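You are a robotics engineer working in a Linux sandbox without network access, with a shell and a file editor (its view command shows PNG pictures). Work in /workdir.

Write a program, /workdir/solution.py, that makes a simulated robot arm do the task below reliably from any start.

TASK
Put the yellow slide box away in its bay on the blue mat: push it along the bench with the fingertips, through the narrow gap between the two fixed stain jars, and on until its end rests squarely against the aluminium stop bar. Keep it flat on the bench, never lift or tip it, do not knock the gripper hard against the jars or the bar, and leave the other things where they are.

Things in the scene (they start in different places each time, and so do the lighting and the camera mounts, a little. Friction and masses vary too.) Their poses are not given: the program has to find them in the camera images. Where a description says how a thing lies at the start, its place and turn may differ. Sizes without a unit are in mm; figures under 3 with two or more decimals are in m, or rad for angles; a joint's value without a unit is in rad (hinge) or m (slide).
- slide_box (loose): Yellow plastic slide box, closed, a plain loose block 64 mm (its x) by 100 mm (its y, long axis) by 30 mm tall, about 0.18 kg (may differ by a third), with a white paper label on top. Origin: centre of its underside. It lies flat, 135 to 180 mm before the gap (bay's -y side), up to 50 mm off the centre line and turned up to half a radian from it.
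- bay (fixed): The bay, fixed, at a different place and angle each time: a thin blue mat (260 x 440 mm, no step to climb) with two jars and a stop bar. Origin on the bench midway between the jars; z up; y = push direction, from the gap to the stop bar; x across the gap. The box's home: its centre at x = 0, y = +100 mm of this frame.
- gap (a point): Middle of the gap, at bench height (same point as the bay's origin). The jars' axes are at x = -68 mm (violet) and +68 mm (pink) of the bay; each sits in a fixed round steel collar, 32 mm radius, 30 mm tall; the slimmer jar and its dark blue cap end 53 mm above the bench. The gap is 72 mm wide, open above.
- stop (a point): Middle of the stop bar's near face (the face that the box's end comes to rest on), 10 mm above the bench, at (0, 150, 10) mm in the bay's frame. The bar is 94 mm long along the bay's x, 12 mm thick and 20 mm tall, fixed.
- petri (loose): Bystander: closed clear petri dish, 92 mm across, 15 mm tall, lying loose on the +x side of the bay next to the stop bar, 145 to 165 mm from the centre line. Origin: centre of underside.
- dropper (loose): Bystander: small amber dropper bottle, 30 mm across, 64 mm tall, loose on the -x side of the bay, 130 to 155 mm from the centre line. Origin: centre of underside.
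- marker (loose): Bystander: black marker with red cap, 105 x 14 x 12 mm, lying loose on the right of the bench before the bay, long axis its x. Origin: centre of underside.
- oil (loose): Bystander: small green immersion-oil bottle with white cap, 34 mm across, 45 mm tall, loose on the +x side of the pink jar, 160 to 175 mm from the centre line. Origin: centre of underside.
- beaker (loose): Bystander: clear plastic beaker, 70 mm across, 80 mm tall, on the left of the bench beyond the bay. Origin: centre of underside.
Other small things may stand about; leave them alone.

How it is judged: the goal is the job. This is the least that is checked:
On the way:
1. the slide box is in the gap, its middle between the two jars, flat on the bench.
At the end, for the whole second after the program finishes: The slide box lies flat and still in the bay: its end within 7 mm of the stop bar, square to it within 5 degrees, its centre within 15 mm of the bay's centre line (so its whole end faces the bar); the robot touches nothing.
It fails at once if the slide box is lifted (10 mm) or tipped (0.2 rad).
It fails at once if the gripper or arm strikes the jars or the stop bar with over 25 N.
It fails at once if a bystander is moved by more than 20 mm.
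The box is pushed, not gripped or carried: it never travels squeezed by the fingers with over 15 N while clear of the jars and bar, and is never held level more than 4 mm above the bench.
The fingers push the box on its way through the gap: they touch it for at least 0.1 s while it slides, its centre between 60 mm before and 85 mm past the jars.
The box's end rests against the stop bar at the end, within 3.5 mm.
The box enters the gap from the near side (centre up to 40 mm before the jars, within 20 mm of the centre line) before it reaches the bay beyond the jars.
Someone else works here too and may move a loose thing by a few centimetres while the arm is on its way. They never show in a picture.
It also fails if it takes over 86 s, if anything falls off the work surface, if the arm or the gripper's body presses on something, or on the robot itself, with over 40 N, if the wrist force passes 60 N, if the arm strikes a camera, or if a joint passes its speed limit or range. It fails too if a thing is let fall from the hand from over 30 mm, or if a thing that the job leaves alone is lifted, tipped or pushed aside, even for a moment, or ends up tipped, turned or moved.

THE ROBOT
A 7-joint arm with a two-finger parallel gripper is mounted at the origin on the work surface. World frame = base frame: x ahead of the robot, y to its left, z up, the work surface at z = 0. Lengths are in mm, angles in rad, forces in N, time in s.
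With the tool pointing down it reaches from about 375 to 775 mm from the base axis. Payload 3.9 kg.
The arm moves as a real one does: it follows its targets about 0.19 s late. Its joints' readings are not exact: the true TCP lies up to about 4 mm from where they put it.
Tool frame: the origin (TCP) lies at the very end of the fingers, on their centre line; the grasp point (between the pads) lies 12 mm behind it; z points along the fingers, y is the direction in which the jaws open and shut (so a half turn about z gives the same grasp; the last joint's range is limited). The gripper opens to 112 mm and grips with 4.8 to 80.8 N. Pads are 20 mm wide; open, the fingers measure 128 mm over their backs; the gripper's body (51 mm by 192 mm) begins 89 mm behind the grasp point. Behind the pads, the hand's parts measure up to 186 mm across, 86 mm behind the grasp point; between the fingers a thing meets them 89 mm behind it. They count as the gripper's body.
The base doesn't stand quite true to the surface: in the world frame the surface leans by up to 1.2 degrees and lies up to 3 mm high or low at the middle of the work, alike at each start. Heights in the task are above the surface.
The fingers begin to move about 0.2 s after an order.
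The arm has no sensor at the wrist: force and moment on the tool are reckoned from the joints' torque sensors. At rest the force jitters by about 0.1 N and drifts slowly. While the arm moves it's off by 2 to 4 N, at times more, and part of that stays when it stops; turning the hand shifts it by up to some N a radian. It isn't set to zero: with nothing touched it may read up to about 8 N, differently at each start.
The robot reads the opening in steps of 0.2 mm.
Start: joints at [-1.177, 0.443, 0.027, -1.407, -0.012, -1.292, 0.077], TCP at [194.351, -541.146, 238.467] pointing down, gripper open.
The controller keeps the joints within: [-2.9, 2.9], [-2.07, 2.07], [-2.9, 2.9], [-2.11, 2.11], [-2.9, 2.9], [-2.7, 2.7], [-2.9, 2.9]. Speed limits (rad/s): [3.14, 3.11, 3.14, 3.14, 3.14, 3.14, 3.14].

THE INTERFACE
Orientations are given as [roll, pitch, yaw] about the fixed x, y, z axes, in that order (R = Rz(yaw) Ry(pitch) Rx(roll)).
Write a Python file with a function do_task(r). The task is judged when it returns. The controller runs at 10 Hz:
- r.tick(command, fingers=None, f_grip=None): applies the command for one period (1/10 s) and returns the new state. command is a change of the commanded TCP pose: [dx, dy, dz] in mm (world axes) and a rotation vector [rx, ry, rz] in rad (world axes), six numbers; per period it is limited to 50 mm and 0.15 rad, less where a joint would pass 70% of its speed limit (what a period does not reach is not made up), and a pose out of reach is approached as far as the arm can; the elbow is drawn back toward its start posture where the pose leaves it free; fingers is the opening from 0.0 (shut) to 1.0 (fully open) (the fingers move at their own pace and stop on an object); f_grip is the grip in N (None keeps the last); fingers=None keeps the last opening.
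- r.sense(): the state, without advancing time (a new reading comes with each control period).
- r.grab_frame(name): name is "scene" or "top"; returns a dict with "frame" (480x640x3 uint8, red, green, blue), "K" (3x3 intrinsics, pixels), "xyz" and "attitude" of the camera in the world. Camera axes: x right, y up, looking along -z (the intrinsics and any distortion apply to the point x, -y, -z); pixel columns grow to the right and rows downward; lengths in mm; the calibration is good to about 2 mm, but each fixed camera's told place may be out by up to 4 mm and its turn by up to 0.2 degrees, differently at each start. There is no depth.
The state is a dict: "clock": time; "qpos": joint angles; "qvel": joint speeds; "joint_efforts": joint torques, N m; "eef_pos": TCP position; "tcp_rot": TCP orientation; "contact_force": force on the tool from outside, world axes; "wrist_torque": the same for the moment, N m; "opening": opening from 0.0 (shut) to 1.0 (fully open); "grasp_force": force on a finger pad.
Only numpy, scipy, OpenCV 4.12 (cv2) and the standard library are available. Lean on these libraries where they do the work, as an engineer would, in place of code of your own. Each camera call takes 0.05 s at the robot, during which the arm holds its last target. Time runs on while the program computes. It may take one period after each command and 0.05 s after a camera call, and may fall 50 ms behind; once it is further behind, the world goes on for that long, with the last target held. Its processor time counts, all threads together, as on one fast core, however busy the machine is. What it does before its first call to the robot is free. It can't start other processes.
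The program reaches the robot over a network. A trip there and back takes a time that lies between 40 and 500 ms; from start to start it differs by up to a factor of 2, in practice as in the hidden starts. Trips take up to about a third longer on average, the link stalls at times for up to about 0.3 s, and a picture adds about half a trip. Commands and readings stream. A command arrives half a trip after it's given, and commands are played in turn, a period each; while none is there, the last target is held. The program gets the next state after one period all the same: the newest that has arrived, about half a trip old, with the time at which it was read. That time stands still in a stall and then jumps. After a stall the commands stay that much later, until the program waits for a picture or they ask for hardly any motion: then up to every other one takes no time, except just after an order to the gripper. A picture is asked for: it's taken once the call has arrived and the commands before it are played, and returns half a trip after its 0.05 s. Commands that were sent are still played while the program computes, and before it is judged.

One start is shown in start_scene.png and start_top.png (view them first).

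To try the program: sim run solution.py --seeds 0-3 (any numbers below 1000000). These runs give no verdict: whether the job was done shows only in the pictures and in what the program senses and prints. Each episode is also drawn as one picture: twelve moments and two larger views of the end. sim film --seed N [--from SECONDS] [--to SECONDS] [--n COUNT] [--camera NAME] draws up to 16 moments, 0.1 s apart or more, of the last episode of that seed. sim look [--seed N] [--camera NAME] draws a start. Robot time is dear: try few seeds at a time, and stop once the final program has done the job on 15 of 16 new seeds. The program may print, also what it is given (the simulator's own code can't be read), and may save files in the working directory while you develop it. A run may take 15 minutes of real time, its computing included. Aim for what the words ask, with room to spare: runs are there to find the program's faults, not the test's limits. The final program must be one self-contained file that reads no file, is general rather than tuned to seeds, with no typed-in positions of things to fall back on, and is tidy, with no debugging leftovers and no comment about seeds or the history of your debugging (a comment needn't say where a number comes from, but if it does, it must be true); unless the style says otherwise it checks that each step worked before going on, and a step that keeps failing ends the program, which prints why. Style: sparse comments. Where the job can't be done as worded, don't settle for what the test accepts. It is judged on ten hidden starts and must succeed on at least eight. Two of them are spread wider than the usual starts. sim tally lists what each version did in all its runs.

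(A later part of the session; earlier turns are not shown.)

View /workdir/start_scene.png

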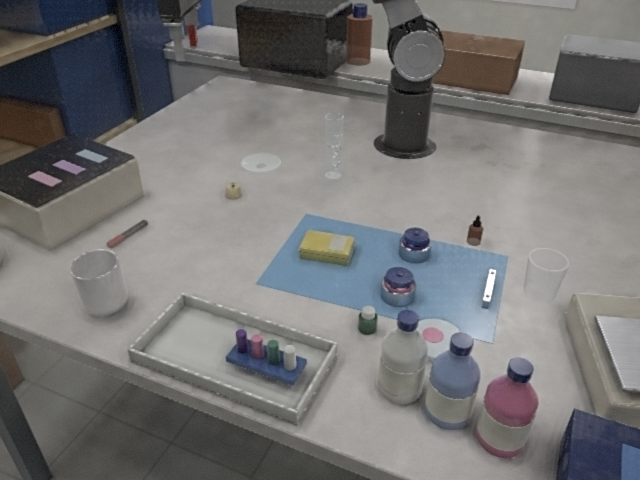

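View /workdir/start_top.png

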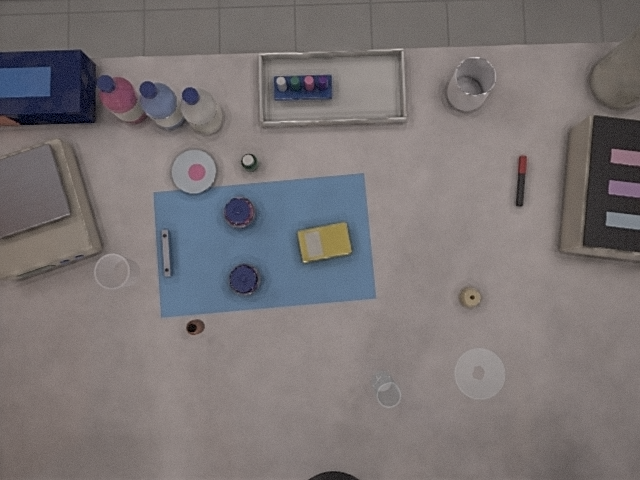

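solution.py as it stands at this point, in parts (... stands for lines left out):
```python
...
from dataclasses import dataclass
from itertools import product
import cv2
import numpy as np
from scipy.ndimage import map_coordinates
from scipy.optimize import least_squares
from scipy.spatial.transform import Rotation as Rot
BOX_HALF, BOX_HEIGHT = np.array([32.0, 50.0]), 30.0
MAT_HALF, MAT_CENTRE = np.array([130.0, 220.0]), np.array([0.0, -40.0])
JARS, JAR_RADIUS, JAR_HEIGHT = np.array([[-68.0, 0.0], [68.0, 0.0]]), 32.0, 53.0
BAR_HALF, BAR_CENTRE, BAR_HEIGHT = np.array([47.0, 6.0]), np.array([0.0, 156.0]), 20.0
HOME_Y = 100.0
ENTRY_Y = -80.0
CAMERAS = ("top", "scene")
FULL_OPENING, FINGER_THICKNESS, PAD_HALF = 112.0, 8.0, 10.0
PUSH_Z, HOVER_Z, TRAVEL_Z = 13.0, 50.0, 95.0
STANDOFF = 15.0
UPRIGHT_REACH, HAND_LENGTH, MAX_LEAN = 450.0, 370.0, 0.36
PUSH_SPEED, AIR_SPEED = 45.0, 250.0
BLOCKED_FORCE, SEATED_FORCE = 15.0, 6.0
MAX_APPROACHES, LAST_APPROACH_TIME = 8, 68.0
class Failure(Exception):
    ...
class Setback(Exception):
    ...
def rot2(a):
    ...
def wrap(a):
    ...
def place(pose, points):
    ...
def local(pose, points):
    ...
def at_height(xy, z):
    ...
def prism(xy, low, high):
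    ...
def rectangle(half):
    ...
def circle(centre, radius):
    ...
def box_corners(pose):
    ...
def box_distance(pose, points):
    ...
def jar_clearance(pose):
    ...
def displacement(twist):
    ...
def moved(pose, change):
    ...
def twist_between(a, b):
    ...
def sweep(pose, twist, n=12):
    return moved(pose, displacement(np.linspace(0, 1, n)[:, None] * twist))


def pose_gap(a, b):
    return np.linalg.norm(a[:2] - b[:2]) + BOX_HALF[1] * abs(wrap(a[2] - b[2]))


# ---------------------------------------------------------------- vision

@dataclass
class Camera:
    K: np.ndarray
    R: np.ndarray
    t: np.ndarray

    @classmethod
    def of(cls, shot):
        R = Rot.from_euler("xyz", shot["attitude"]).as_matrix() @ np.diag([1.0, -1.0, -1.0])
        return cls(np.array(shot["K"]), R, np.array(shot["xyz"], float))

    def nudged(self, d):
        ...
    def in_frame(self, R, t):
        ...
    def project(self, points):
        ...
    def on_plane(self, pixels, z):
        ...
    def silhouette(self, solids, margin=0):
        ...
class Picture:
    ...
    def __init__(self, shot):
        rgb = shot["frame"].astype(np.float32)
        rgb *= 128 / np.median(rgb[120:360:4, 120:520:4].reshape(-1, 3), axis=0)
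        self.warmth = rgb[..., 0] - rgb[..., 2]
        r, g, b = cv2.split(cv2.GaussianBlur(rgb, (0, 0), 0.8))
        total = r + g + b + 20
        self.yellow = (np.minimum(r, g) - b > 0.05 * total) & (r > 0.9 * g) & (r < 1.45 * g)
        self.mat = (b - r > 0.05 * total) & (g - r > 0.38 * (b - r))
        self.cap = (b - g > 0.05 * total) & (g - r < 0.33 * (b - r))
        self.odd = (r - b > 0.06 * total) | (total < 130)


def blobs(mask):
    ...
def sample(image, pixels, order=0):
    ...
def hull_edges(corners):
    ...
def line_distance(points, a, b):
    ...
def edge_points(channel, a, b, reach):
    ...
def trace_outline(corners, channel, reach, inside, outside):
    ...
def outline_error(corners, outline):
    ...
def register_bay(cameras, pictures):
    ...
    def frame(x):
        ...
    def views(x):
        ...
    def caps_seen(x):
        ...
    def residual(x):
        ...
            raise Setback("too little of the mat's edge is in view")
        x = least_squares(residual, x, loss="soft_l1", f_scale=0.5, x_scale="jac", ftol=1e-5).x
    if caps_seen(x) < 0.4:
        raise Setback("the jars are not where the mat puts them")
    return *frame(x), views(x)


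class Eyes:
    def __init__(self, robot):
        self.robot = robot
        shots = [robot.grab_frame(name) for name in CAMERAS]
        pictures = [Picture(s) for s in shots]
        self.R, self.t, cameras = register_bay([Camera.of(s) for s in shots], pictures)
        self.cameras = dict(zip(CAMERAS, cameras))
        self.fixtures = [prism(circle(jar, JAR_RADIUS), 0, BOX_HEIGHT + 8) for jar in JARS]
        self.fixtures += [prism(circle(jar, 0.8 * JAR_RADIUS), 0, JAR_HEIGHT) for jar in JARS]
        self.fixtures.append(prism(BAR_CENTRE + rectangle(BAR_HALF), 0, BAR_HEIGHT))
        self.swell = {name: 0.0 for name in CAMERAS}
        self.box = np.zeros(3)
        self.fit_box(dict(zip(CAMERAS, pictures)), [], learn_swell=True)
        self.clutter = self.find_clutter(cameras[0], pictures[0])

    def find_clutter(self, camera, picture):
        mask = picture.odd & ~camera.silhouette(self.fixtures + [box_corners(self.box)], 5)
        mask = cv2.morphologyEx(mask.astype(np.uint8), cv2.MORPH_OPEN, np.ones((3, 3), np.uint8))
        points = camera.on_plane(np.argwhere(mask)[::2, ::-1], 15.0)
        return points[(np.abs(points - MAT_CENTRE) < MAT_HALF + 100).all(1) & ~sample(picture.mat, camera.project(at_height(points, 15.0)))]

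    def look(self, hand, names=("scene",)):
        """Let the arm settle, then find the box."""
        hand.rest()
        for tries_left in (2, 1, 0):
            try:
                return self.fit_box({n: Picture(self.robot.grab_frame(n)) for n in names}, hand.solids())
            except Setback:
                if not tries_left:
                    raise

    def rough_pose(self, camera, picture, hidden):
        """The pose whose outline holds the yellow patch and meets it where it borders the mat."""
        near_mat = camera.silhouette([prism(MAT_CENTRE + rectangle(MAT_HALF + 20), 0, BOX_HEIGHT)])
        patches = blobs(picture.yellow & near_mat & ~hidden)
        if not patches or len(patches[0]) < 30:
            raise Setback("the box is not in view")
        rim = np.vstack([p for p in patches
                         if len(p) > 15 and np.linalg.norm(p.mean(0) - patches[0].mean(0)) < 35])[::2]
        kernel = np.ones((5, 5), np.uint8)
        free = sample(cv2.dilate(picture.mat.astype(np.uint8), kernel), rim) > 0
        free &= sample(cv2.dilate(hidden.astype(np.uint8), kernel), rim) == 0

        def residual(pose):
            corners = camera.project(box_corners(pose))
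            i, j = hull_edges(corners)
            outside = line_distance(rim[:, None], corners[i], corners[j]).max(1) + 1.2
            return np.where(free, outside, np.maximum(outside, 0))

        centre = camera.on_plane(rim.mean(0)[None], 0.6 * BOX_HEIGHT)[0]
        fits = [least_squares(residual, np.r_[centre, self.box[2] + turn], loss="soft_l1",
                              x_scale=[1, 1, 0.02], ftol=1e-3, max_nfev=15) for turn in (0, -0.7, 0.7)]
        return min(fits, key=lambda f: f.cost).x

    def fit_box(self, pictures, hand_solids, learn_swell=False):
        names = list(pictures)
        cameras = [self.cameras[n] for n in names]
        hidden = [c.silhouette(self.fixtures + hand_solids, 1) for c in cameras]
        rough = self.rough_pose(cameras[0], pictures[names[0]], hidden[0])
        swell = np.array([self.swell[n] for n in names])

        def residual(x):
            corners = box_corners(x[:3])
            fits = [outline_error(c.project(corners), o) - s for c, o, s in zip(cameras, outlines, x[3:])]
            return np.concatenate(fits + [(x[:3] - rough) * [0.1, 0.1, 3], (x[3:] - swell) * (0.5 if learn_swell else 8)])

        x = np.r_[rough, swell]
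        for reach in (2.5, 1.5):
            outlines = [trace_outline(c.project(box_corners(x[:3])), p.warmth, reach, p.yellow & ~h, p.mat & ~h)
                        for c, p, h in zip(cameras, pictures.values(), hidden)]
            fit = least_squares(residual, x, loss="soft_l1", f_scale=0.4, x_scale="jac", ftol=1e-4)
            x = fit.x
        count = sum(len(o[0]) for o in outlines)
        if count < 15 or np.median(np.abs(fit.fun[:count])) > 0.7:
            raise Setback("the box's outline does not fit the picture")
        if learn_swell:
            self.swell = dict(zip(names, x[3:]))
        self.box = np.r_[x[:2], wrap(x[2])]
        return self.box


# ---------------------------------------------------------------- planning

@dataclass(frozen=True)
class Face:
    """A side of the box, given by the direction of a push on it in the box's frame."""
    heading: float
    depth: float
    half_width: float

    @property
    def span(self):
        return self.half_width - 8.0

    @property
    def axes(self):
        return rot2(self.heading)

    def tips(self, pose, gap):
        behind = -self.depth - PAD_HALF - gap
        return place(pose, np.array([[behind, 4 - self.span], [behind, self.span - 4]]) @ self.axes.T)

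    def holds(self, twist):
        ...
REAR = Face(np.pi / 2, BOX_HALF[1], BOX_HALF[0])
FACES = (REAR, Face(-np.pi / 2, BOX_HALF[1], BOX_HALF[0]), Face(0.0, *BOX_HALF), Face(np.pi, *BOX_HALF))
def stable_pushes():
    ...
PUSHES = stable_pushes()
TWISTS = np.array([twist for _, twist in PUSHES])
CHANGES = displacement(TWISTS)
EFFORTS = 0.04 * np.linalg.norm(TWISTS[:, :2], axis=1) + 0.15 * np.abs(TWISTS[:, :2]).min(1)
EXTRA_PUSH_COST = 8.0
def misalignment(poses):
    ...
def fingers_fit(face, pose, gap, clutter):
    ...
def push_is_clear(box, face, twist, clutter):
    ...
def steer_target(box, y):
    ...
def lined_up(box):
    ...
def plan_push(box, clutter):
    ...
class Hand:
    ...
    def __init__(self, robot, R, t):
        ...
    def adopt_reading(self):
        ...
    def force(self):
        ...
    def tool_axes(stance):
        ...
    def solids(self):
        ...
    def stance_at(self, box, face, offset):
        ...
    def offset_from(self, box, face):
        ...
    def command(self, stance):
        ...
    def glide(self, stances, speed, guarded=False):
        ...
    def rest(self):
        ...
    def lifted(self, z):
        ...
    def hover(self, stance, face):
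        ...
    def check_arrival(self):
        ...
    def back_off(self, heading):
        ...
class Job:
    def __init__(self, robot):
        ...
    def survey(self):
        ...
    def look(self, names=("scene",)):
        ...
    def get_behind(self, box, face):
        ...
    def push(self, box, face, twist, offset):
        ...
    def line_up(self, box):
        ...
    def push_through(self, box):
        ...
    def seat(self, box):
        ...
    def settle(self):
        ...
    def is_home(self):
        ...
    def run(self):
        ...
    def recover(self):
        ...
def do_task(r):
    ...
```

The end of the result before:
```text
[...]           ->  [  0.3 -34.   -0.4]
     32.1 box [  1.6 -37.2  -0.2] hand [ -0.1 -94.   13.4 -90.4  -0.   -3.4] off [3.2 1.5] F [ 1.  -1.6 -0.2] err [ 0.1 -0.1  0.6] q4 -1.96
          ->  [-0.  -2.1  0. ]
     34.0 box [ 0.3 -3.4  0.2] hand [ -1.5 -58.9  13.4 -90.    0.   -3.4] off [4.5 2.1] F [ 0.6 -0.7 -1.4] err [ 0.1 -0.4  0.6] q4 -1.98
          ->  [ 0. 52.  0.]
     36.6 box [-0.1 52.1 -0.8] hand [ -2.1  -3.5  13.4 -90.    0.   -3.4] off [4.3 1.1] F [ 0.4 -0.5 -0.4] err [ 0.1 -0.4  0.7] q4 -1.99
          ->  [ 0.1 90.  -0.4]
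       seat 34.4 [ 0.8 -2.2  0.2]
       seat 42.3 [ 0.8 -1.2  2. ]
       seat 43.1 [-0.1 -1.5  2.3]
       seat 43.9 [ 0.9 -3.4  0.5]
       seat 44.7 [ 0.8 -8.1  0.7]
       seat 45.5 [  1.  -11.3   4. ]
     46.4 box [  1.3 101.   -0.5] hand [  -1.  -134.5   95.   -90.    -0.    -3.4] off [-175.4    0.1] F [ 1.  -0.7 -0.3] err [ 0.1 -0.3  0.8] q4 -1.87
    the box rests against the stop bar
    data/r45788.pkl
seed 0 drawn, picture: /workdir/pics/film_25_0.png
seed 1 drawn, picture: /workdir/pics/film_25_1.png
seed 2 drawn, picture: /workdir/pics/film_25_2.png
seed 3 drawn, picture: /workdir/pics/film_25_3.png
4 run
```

```bash
cd /workdir; cat > show.py <<'E'
import sys,pickle
from solution import *
def load(name):
    cams,sw,rec=pickle.load(open(f'data/{name}.pkl','rb'))
    return {n:Camera(*c) for n,c in cams.items()},sw,rec
def tile(cam,shot,solids,b,S=4):
    c=b if b is not None else np.array([0,-140,0])
    o=(cam.project(np.array([[c[0],c[1],20.]]))[0]-[60,55]).astype(int)
    v=cv2.resize(np.clip(shot['frame'][o[1]:o[1]+100,o[0]:o[0]+120]*1.4,0,255).astype('uint8'),None,fx=S,fy=S,interpolation=cv2.INTER_CUBIC)
    def draw(P,col):
        p=((cam.project(P)-o+.5)*S-.5); cv2.polylines(v,[cv2.convexHull((p*16).astype('i4'))],True,col,1,cv2.LINE_AA,4)
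    for s in solids: draw(s,(0,255,0))
    if b is not None: draw(box_corners(b),(255,0,0))
    return v
if __name__=='__main__':
    T=[]
    for a in sys.argv[1:]:
        n,idx=a.split(':'); cams,sw,rec=load(n)
        for i in idx.split(','):
            sh,so,prev,b=rec[int(i)]; T.append(tile(cams['scene'],sh['scene'],so,b))
    while len(T)%4: T.append(T[0]*0)
    cv2.imwrite('z.png',np.vstack([np.hstack(T[i:i+4]) for i in range(0,len(T),4)])[:,:,::-1])
E
python3 show.py r54075:2,3,12,13,14,15,17 r42341:6,7,8,9 r45788:9,10,15,16,13
```

View /workdir/z.png

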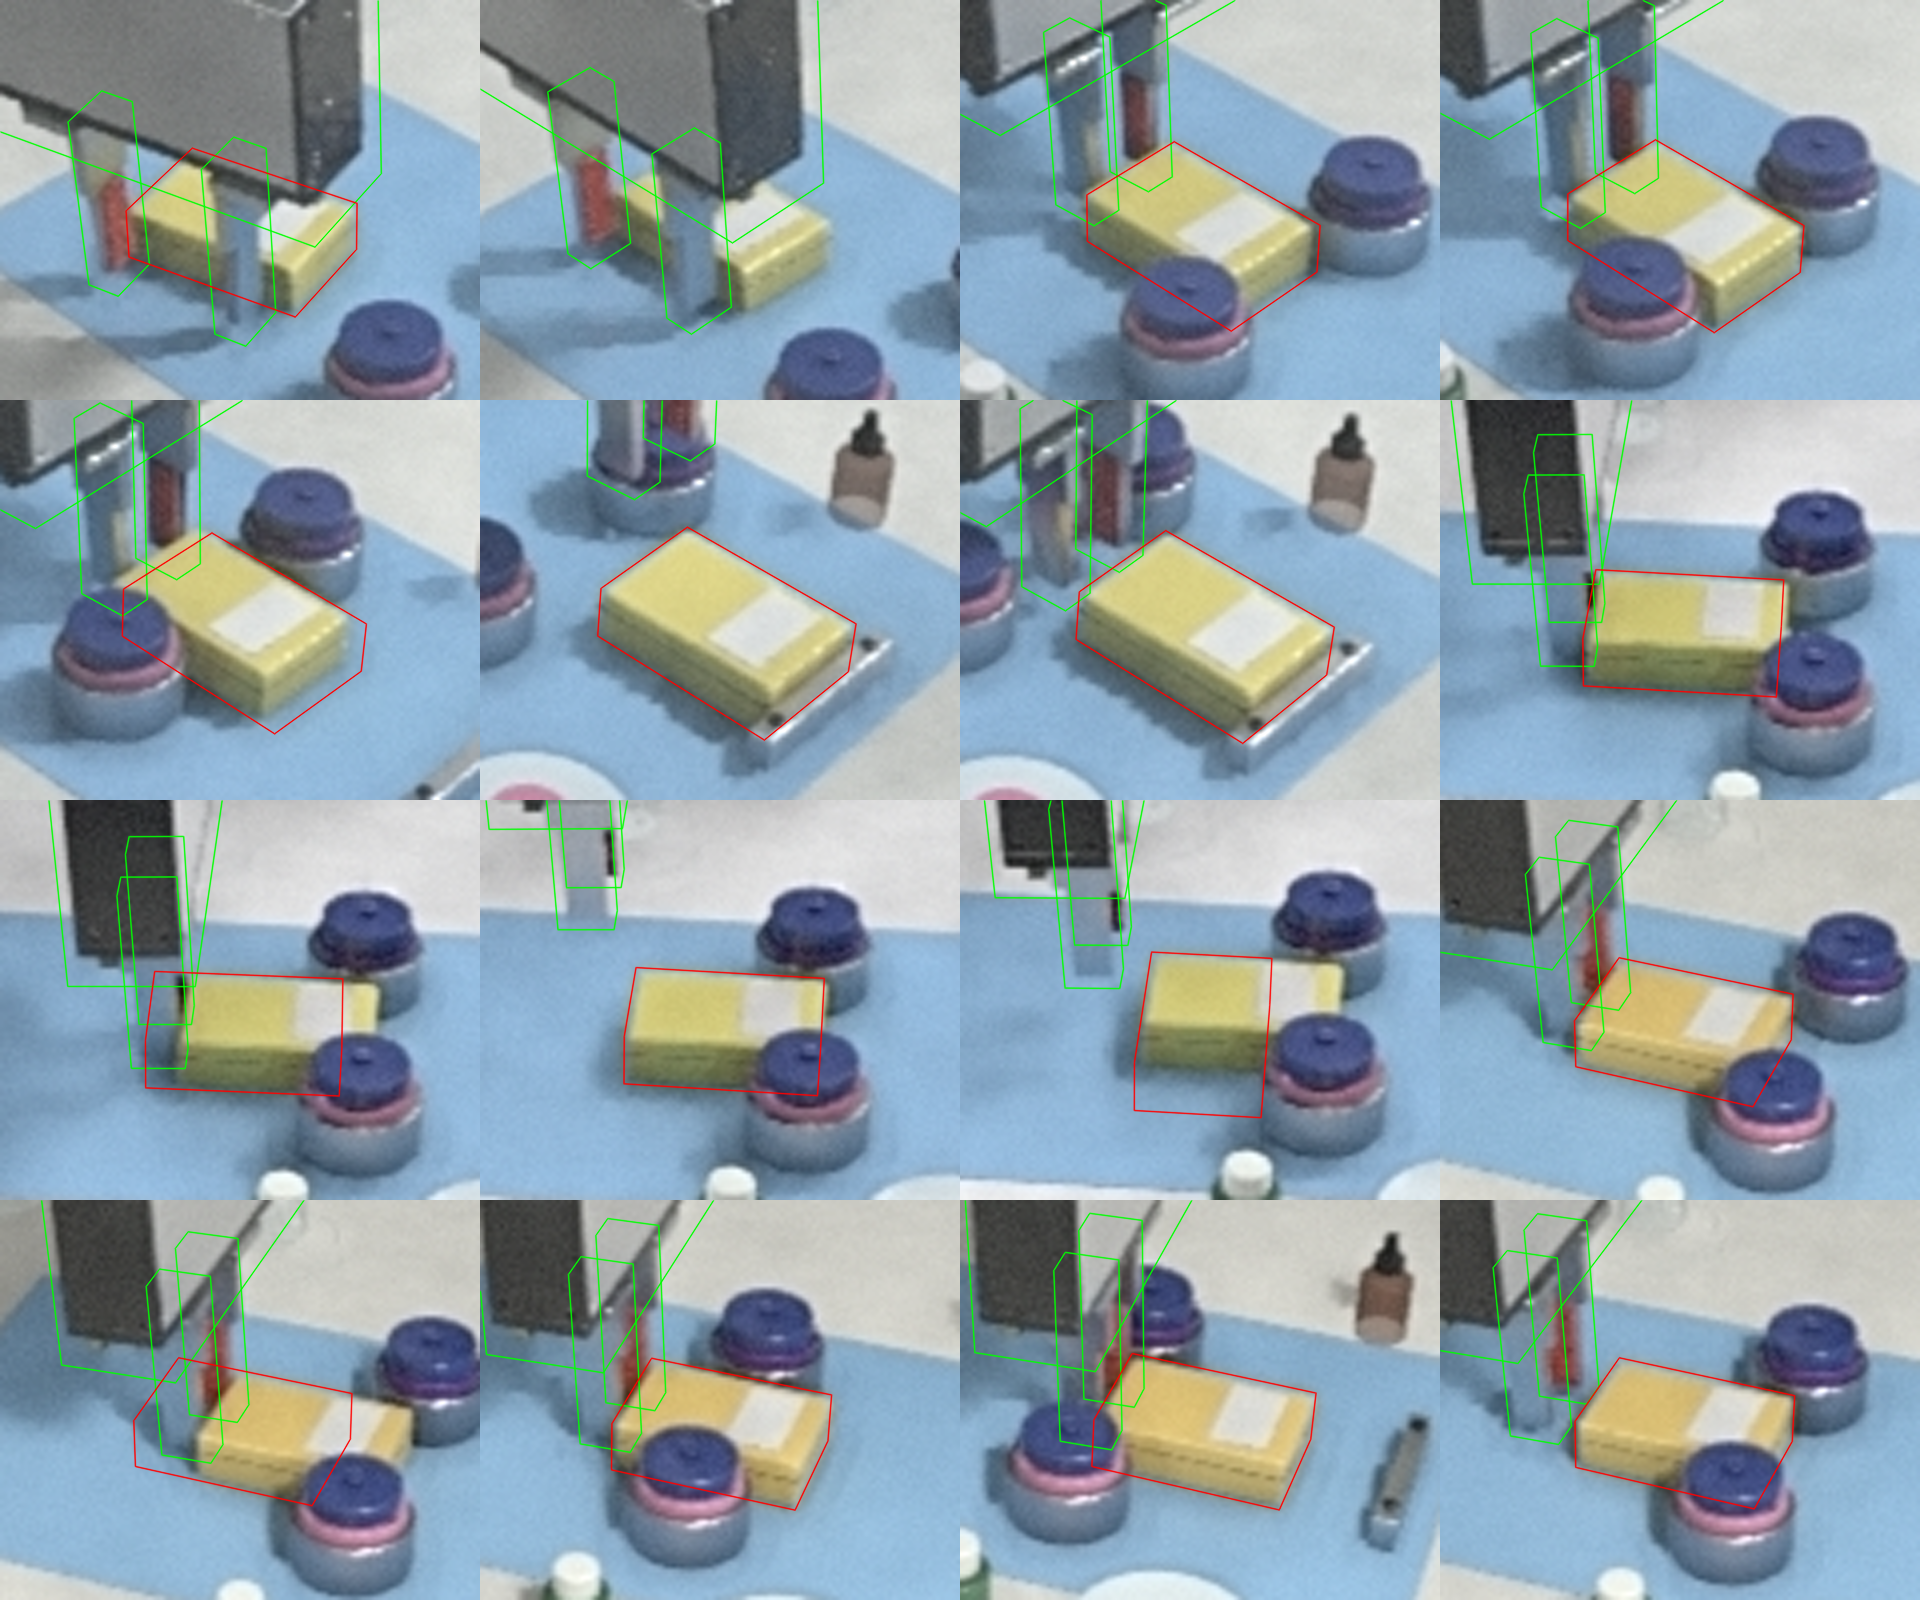

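```bash
cd /workdir; python3 - <<'E'
s=open('solution.py').read()
a=s.index("class Eyes:"); b=s.index("# ---------------------------------------------------------------- planning")
s=s[:a]+'''class Eyes:
    """Both cameras, registered to the bay; keeps the latest pose of the box."""

    def __init__(self, robot):
        self.robot = robot
        shots = [robot.grab_frame(name) for name in CAMERAS]
        pictures = [Picture(s) for s in shots]
        self.R, self.t, cameras = register_bay([Camera.of(s) for s in shots], pictures)
        self.cameras = dict(zip(CAMERAS, cameras))
        self.swell = dict.fromkeys(CAMERAS, 0.0)
        self.box = None
        self.fit_box(dict(zip(CAMERAS, pictures)), [])
        self.clutter = self.find_clutter(cameras[0], pictures[0])

    def find_clutter(self, camera, picture):
        """Points on and around the mat where some other thing stands."""
        known = camera.silhouette(FIXTURES + [box_corners(self.box)], 5)
        mask = (picture.foreign & ~picture.mat & ~known).astype(np.uint8)
        mask = cv2.morphologyEx(mask, cv2.MORPH_OPEN, np.ones((3, 3), np.uint8))
        points = camera.on_plane(np.argwhere(mask)[::2, ::-1], 15.0)
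        return points[(np.abs(points - MAT_CENTRE) < MAT_HALF + 100).all(1)]

    def find_box(self, hand_solids, expected, names):
        self.box = expected
        for tries_left in (2, 1, 0):
            try:
                return self.fit_box({n: Picture(self.robot.grab_frame(n)) for n in names}, hand_solids)
            except Setback:
                if not tries_left:
                    raise

    def rough_pose(self, camera, picture, hidden):
        """The pose whose outline takes in the yellow and leaves out the mat."""
        near_mat = camera.silhouette([prism(MAT_CENTRE + rectangle(MAT_HALF + 20), 0, BOX_HEIGHT)])
        patches = blobs(picture.yellow & near_mat & ~hidden)
        if not patches or len(patches[0]) < 30:
            raise Setback("the box is not in view")
        yellow = np.vstack([p for p in patches if np.linalg.norm(p.mean(0) - patches[0].mean(0)) < 40])
        middle = (yellow.min(0) + yellow.max(0)) / 2
        border = cv2.morphologyEx(picture.mat.astype(np.uint8), cv2.MORPH_GRADIENT, np.ones((3, 3), np.uint8))
        mat = np.argwhere((border > 0) & picture.mat & ~hidden)[:, ::-1]
        mat = mat[np.linalg.norm(mat - middle, axis=1) < 45]
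        points = np.vstack([yellow, mat])[::2]
        is_yellow = 2 * np.arange(len(points)) < len(yellow)
        centre = camera.on_plane(middle[None], BOX_HEIGHT / 2)[0]
        starts = [np.r_[centre, turn] for turn in (0, -0.6, 0.6)]

        def residual(pose):
            corners = camera.project(box_corners(pose))
            i, j = hull_edges(corners)
            outside = line_distance(points[:, None], corners[i], corners[j]).max(1)
            misfit = np.maximum(np.where(is_yellow, outside + 0.8, -outside - 0.2), 0)
            return misfit if self.box is None else np.r_[misfit, (pose - self.box) * [0.3, 0.3, 15]]

        def refine(start):
            return least_squares(residual, start, loss="soft_l1", x_scale=[1, 1, 0.02], ftol=1e-3, max_nfev=15)

        if self.box is not None:
            tracked = refine(self.box)
            if tracked.cost < 0.08 * len(points):
                return tracked.x
            starts.append(tracked.x)
        return min(map(refine, starts), key=lambda fit: fit.cost).x

    def fit_box(self, pictures, hand_solids):
        """Fit the box's outline; the first fit also learns how far each view's edges lie off it."""
        first = self.box is None
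        names = list(pictures)
        cameras = [self.cameras[n] for n in names]
        hidden = [c.silhouette(FIXTURES + hand_solids, 1) for c in cameras]
        # A jar across the centre line from the camera is only background.
        in_front = [solid for solid in FIXTURES if solid[:, 0].mean() * np.sign(cameras[0].t[0]) > -1]
        rough = self.rough_pose(cameras[0], pictures[names[0]], cameras[0].silhouette(in_front + hand_solids, 1))
        prior = np.r_[rough, [self.swell[n] for n in names]]
        weight = np.r_[0.3, 0.3, 15, [0.5 if first else 8] * len(names)]

        def residual(x):
            corners = box_corners(x[:3])
            fits = [outline_error(c.project(corners), o) - s for c, o, s in zip(cameras, outlines, x[3:])]
            return np.concatenate(fits + [(x - prior) * weight])

        x = prior
        for reach in (2.5, 1.5):
            outlines = [trace_outline(c.project(box_corners(x[:3])), p.warmth, reach, p.yellow & ~h, p.mat & ~h)
                        for c, p, h in zip(cameras, pictures.values(), hidden)]
            fit = least_squares(residual, x, loss="soft_l1", f_scale=0.4, x_scale="jac", ftol=1e-4)
            x = fit.x
        count = sum(len(o[0]) for o in outlines)
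        if count < 10 or np.median(np.abs(fit.fun[:count])) > 0.7:
            raise Setback("the box's outline does not fit the picture")
        if first:
            self.swell = dict(zip(names, x[3:]))
        self.box = np.r_[x[:2], wrap(x[2])]
        return self.box


'''+s[b:]
s=s.replace("self.odd =","self.foreign =")
s=s.replace('''# ---------------------------------------------------------------- vision
''','''# ---------------------------------------------------------------- vision

FIXTURES = ([prism(circle(jar, JAR_RADIUS), 0, 38.0) for jar in JARS]
            + [prism(circle(jar, 0.8 * JAR_RADIUS), 0, JAR_HEIGHT) for jar in JARS]
            + [prism(BAR_CENTRE + rectangle(BAR_HALF), 0, BAR_HEIGHT)])

''')
open('solution.py','w').write(s)
E
cat > t5.py <<'E'
from show import *
import time
np.set_printoptions(precision=1,suppress=True,linewidth=200)
rng=np.random.default_rng(0)
for n in sys.argv[1:]:
    cams,sw,rec=load(n); e=Eyes.__new__(Eyes); e.cameras=cams; e.swell=sw
    for i,(sh,so,prev,b) in enumerate(rec):
        if not so: continue
        P={'scene':Picture(sh['scene'])}
        base=b if b is not None else np.array([-1.7,-143.6,0])
        def f(x):
            e.box=x
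            try: return e.fit_box(P,so)
            except Setback as z: return np.full(3,np.nan)
        t=time.time(); r0=f(np.array([base[0],base[1],wrap(base[2]) if abs(base[2])<1 else 0])); t=time.time()-t
        r1=r0 if np.isfinite(r0[0]) else base
        R=np.array([f(r1+d)-r1 for d in ([3,3,.03],[-3,-3,-.03],[30,-20,.2],[-25,30,-.2])])*[1,1,57]
        print(n,i,base*[1,1,57],r0*[1,1,57],'%.2f'%t,*R)
E
OMP_NUM_THREADS=1 python3 t5.py r54075 r42341 r45788 r52104
```

```text
r54075 1 [  31.7 -138.6   13.4] [  31.5 -138.7   13.4] 0.02 [0.1 0.1 0.1] [-0.  0.  0.] [0.1 0.1 0. ] [-0.   0.  -0.1]
r54075 2 [  31.1 -138.8   14.8] [  31.2 -138.7   14.8] 0.03 [0.1 0.2 0.5] [-0.2 -0.  -0.2] [-0.5 -0.   1.3] [ 0.4  0.1 -1.6]
r54075 3 [  -1.7 -143.6    0. ] [  -1.5 -143.6   -0.4] 0.01 [ 0.   0.1 -0.1] [-0.  -0.1 -0.4] [-0.  0.  0.] [-0.3 -0.  -0.6]
r54075 4 [  -1.7 -143.6    0. ] [  -1.7 -143.6   -0.9] 0.01 [0.3 0.1 0.1] [ 0.  -0.  -0.2] [0.2 0.  0.1] [ 0.   0.1 -0.3]
r54075 5 [  -1.7 -143.6    0. ] [  -1.7 -143.7   -0.8] 0.01 [0.2 0.  0. ] [-0.2 -0.1 -0.4] [ 0.2 -0.1  0.3] [-0.1 -0.  -0.4]
r54075 6 [  -1.7 -143.6   -1.1] [  -1.7 -143.6   -1. ] 0.01 [0.  0.  0.1] [-0.1 -0.  -0.1] [-0.  -0.   0.2] [-0.1 -0.1  0. ]
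r54075 7 [  -1.5 -143.3   -1.4] [  -1.6 -143.3   -1.3] 0.02 [ 0.1 -0.  -0.1] [ 0.  -0.1 -0. ] [-0.  -0.  -0.1] [-0.1 -0.1 -0.1]
r54075 8 [  -1.6 -143.7   -1.1] [  -1.6 -143.7   -1. ] 0.02 [0.1 0.  0. ] [ 0.   0.1 -0.2] [0.  0.  0.1] [-0.   0.1 -0.1]
r54075 9 [  -1.4 -131.5   -1. ] [  -1.4 -132.2   -1.2] 0.02 [0.  0.1 0.2] [-0.  -0.1 -0.1] [-0.  -0.1  0.1] [ 0.   0.  -0.1]
r54075 10 [  -0.3 -102.1   -0.9] [  -0.3 -102.2   -0.8] 0.02 [ 0.   0.2 -0.1] [-0.1 -0.2 -0.2] [-0.  -0.1 -0. ] [-0.1  0.   0. ]
r54075 11 [  0.6 -78.4  -1. ] [  0.6 -78.9  -1.1] 0.01 [-0. -0.  0.] [-0.2 -0.1  0.1] [-0.2  0.1  0.3] [-0.1  0.1  0.1]
r54075 12 [  0.8 -51.6  -0.3] [  0.9 -55.2  -0.6] 0.02 [0.  0.  0.3] [ 0.1 -0.2 -0.2] [-0.  -0.   0.2] [ 0.1 -0.  -0.2]
r54075 13 [  0.5 -28.7  -0.6] [  0.3 -28.7  -0.1] 0.02 [-0.   0.1 -0.2] [ 0.1  0.  -0.4] [-0.3  0.1  0.4] [-0.1  0.1 -0.2]
r54075 14 [ 1.1 20.6 -1.2] [ 1.  10.8 -1. ] 0.03 [-0. -0. -0.] [-0. -0. -0.] [ 0.  0. -0.] [0.1 0.1 0. ]
r54075 15 [-1.7 98.6 -0.5] [-1.8 98.3 -0.4] 0.02 [-0.  0. -0.] [-0.   0.1 -0. ] [0.  0.2 0. ] [-0.   0.2  0. ]
r54075 16 [-1.6 98.6 -0.3] [-1.7 98.3 -0.3] 0.02 [ 0.  -0.   0.1] [ 0.  -0.1 -0. ] [0.1 0.2 0.1] [ 0.1 -0.1  0. ]
r54075 17 [-1.5 97.8 -0.4] [-1.6 97.9 -0.2] 0.01 [-0.   0.4 -0.2] [-0.1 -0.2 -0.1] [ 0.  -0.2 -0.2] [-0.1  0.2 -0.1]
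r54075 18 [-1.6 98.5 -0.2] [-1.6 98.4 -0.4] 0.02 [ 0.  -0.   0.1] [-0.  -0.1  0.1] [-0.  -0.   0.2] [-0.1 -0.   0. ]
r54075 19 [-1.7 98.4 -0.2] [-1.7 98.2 -0.2] 0.02 [ 0.   0.2 -0. ] [ 0.1 -0.  -0. ] [ 0.1  0.2 -0.1] [ 0.   0.  -0.1]
r54075 20 [-1.7 98.2 -0.3] [-1.7 98.1 -0.2] 0.02 [0.  0.3 0.1] [ 0.  -0.1  0.2] [ 0.1 -0.4  0. ] [0.  0.2 0. ]
r54075 21 [-1.6 98.3 -0.4] [-1.6 98.3 -0.4] 0.02 [-0.1  0.   0.1] [-0.   0.1 -0. ] [-0.1  0.2  0.1] [-0.  0. -0.]
r42341 1 [ -18.8 -161.3   -4.8] [ -18.9 -161.2   -4.8] 0.02 [ 0. -0. -0.] [-0.  -0.1 -0.1] [ 0.  -0.1 -0. ] [-0.  -0.1 -0.2]
r42341 2 [ -18.9 -161.4   -4.8] [ -18.9 -161.3   -4.8] 0.02 [ 0.  -0.1 -0. ] [ 0.  -0.2 -0.1] [ 0.1 -0.1  0.1] [ 0.  -0.1 -0. ]
r42341 3 [ -14.5 -146.7   -4.1] [ -14.5 -146.7   -4.1] 0.02 [0.  0.2 0.2] [ 0. -0. -0.] [0.1 0.1 0. ] [ 0.1 -0.1 -0.2]
r42341 4 [  -6.4 -112.5   -2.4] [  -6.4 -112.9   -2.5] 0.02 [0.  0.1 0.1] [ 0.  -0.1 -0.2] [0.1 0.1 0.3] [ 0.1 -0.1 -0.2]
r42341 5 [ -0.8 -87.3  -1. ] [ -0.7 -87.5  -1.4] 0.02 [-0.1  0.2  0.3] [-0.1 -0.2 -0.1] [ 0.  -0.   0.1] [-0.1 -0.  -0. ]
r42341 6 [  0.5 -67.2  -0.4] [  0.5 -63.2  -0.4] 0.02 [-0.  -2.2  0.3] [-0.1 -3.3 -0.1] [-0.1  1.5  0.3] [-0.1 -0.7  0.1]
r42341 7 [  0.2 -60.5   1.1] [  0.2 -41.9   1. ] 0.03 [-0.6  2.9  0.9] [-0.2  0.3 -0.2] [-0.3  0.9  0.5] [-0.4  4.5  0.3]
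r42341 8 [  0.4 -43.8  -0.7] [  0.3 -43.8  -0.7] 0.02 [-0.   0.   0.2] [ 0.   0.1 -0.1] [-0.2  0.   0.5] [ 0.1  0.  -0.2]
r42341 9 [ 18.4 -61.8  89.3] [  0.5 -43.8  -1. ] 0.02 [-0.   0.   0.1] [ 0.1  0.  -0.2] [-0.1 -0.1  0.3] [ 0.1 -0.  -0.2]
r42341 10 [-17.7 -61.4  88.4] [  0.3 -43.8  -0.7] 0.03 [-0.2  0.   0.3] [-0.1  0.1  0.1] [-0.2  0.   0.2] [ 0.1  0.1 -0.1]
r45788 1 [ -40.2 -160.3  -19.4] [ -40.3 -160.2  -19.4] 0.02 [ 0.1  0.  -0. ] [ 0.1 -0.   0.1] [ 0.1 -0.1  0. ] [0.1 0.  0.1]
r45788 2 [ -40.3 -160.3  -19.3] [ -40.4 -160.3  -19.3] 0.02 [0.1 0.  0. ] [0.  0.1 0.2] [0.1 0.  0.1] [ 0.1 -0.  -0.1]
r45788 3 [  -2.3 -167.2   -0.3] [  -2.3 -167.2   -0.2] 0.02 [-0.   0.1  0. ] [-0.  -0.1 -0.1] [-0.1 -0.   0.1] [-0.1  0.   0. ]
r45788 4 [  -2.2 -167.    -0.1] [  -2.2 -167.    -0.1] 0.02 [ 0. -0.  0.] [-0.  -0.1 -0. ] [-0.  -0.2  0. ] [ 0.  -0.1  0. ]
r45788 5 [  -2.2 -167.2   -0.2] [  -2.2 -167.2   -0.2] 0.02 [ 0.1 -0.   0.1] [ 0.  -0.1  0.1] [ 0.  -0.1  0.2] [-0.   0.1 -0. ]
r45788 6 [  -1.  -155.9   -0.2] [  -1.  -155.9   -0.1] 0.02 [0.  0.  0.1] [-0.1 -0.1 -0.1] [ 0.  -0.   0.2] [-0.1 -0.1 -0.2]
r45788 7 [  -0.6 -121.4   -0.8] [  -0.7 -121.4   -0.8] 0.02 [ 0.  -0.   0.1] [ 0.1 -0.  -0.1] [ 0.1 -0.2  0.1] [ 0.1  0.1 -0. ]
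r45788 8 [  0.6 -95.2  -0.5] [  0.5 -95.2  -0.7] 0.02 [ 0.  -0.1  0.2] [ 0.1 -0.4 -0.2] [ 0.1 -0.1  0.1] [ 0.  -0.3  0.2]
r45788 9 [  0.3 -71.1  -0.3] [  0.3 -70.6  -0.3] 0.02 [0.  0.7 0.1] [-0.1 -0.6  0. ] [ 0.  -0.1  0.1] [-0.   1.2 -0.3]
r45788 10 [  0.3 -83.   -0. ] [  0.1 -48.7   0.4] 0.02 [-0.   0.4  0.2] [-0.1 -0.2  0.1] [-0.   0.4  0.1] [ 0.1  0.7 -0.3]
r45788 11 [  0.6 -48.2  -0.9] [  0.6 -48.3  -0.8] 0.02 [ 0.1  0.  -0.1] [-0.1 -0.  -0.1] [0.  0.  0.1] [-0.1  0.  -0.1]
r45788 12 [  0.7 -48.1  -0.9] [  0.6 -48.2  -0.8] 0.02 [ 0.2 -0.  -0.2] [-0.  -0.2 -0.2] [ 0.1 -0.1  0.1] [-0.   0.  -0.1]
r45788 13 [  0.6 -48.   -0.8] [  0.6 -48.4  -0.7] 0.02 [-0.1  0.1  0.2] [-0.1  0.2  0.1] [-0.1  0.1  0.3] [-0.   0.2 -0.2]
r45788 14 [  1.6 -37.2  -0.2] [  1.5 -37.3  -0.1] 0.02 [0.  0.2 0.1] [ 0.2 -0.3 -0.4] [-0.   0.   0.3] [ 0.1  0.1 -0.3]
r45788 15 [ 0.3 -3.4  0.2] [ 0.  -3.3  0.2] 0.02 [0.1 0.1 0.3] [ 0.1 -0.1  0. ] [ 0.2 -0.   0.5] [0.2 0.  0. ]
r45788 16 [-0.1 52.1 -0.8] [-0.2 52.2 -0.8] 0.02 [0.1 0.  0.1] [-0.  -0.1  0. ] [ 0.1 -0.   0.2] [0. 0. 0.]
r45788 17 [  1.3 101.   -0.5] [ 1.6 99.3 -0.5] 0.02 [0. 0. 0.] [ 0.   0.  -0.1] [0.  0.1 0.1] [-0.   0.  -0.1]
r52104 1 [   9.9 -146.7  -24.9] [   9.9 -146.6  -25. ] 0.02 [0.1 0.  0.1] [-0. -0. -0.] [ 0.1 -0.1  0.1] [ 0.1  0.  -0. ]
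r52104 2 [   9.8 -146.6  -24.8] [   9.8 -146.5  -24.8] 0.01 [-0.   0.1 -0.1] [-0.1 -0.1 -0.1] [-0.1 -0.1  0. ] [-0.1  0.3 -0.5]
r52104 3 [ -22.4 -135.2   -6.9] [ -22.4 -135.2   -6.9] 0.02 [0.2 0.1 0.2] [-0.1 -0.  -0.1] [ 0.1 -0.   0.3] [-0.1  0.  -0.1]
r52104 4 [ -22.5 -135.2   -7.4] [ -22.5 -135.2   -7.4] 0.02 [0.1 0.  0. ] [-0.1 -0.  -0.1] [-0. -0.  0.] [-0.  -0.  -0.2]
r52104 5 [ -22.4 -135.2   -7.4] [ -22.4 -135.1   -7.4] 0.02 [ 0.1 -0.  -0. ] [-0.1 -0.1 -0. ] [ 0.1 -0.  -0.1] [-0.  -0.1 -0.5]
r52104 6 [   3.  -137.3    0.2] [   3.  -137.3    0.1] 0.02 [-0.1  0.1  0.2] [-0.1  0.  -0. ] [-0.  -0.   0.2] [-0.1  0.  -0.1]
r52104 7 [   3.6 -137.1   -0.1] [   3.6 -137.1   -0.1] 0.02 [ 0.   0.1 -0. ] [-0.  -0.  -0.2] [-0.   0.   0.2] [ 0.  -0.  -0.1]
r52104 8 [   3.4 -137.1    0.2] [   3.4 -137.2    0.2] 0.02 [ 0.1 -0.1 -0. ] [ 0.1 -0.1 -0.1] [-0.   0.   0.1] [ 0.1 -0.1 -0.1]
r52104 9 [   3.2 -122.1   -0.2] [   3.2 -122.1   -0.1] 0.02 [-0.   0.2  0.1] [-0.1 -0.1 -0. ] [-0.  -0.1  0.1] [-0.1  0.3 -0. ]
r52104 10 [  1.9 -94.8  -0.8] [  1.9 -94.7  -0.7] 0.02 [-0.   0.   0.1] [-0.  -0.1 -0.1] [-0.  -0.1  0.1] [-0.1  0.1 -0.1]
r52104 11 [  1.1 -71.7  -0.8] [  1.1 -71.8  -0.7] 0.02 [ 0.   0.2 -0. ] [-0.  -0.1 -0.2] [-0.   0.   0.2] [ 0.   0.2 -0.1]
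r52104 12 [  0.5 -48.8   0.7] [  0.4 -48.7   1. ] 0.02 [-0.  -0.   0.2] [ 0.2 -0.2 -0.5] [-0.3  0.1  0.4] [ 0.2 -0.3 -0.5]
r52104 13 [ -1.1 -20.8   0.5] [ -1.  -20.8   0.5] 0.02 [0.  0.1 0.2] [ 0.  -0.2 -0.2] [-0.  -0.   0.3] [ 0.1 -0.1 -0.3]
r52104 14 [ 0.6 23.4 -0.2] [ 0.5 23.3 -0.4] 0.02 [ 0.1 -0.   0.1] [-0. -0. -0.] [-0.  0.  0.] [0.1 0.  0.1]
r52104 15 [  0.5 101.1  -0.1] [  0.5 100.4   0.1] 0.02 [0.1 0.  0.1] [ 0.1 -0.  -0. ] [ 0.1 -0.1  0.2] [ 0.1  0.  -0.1]
```

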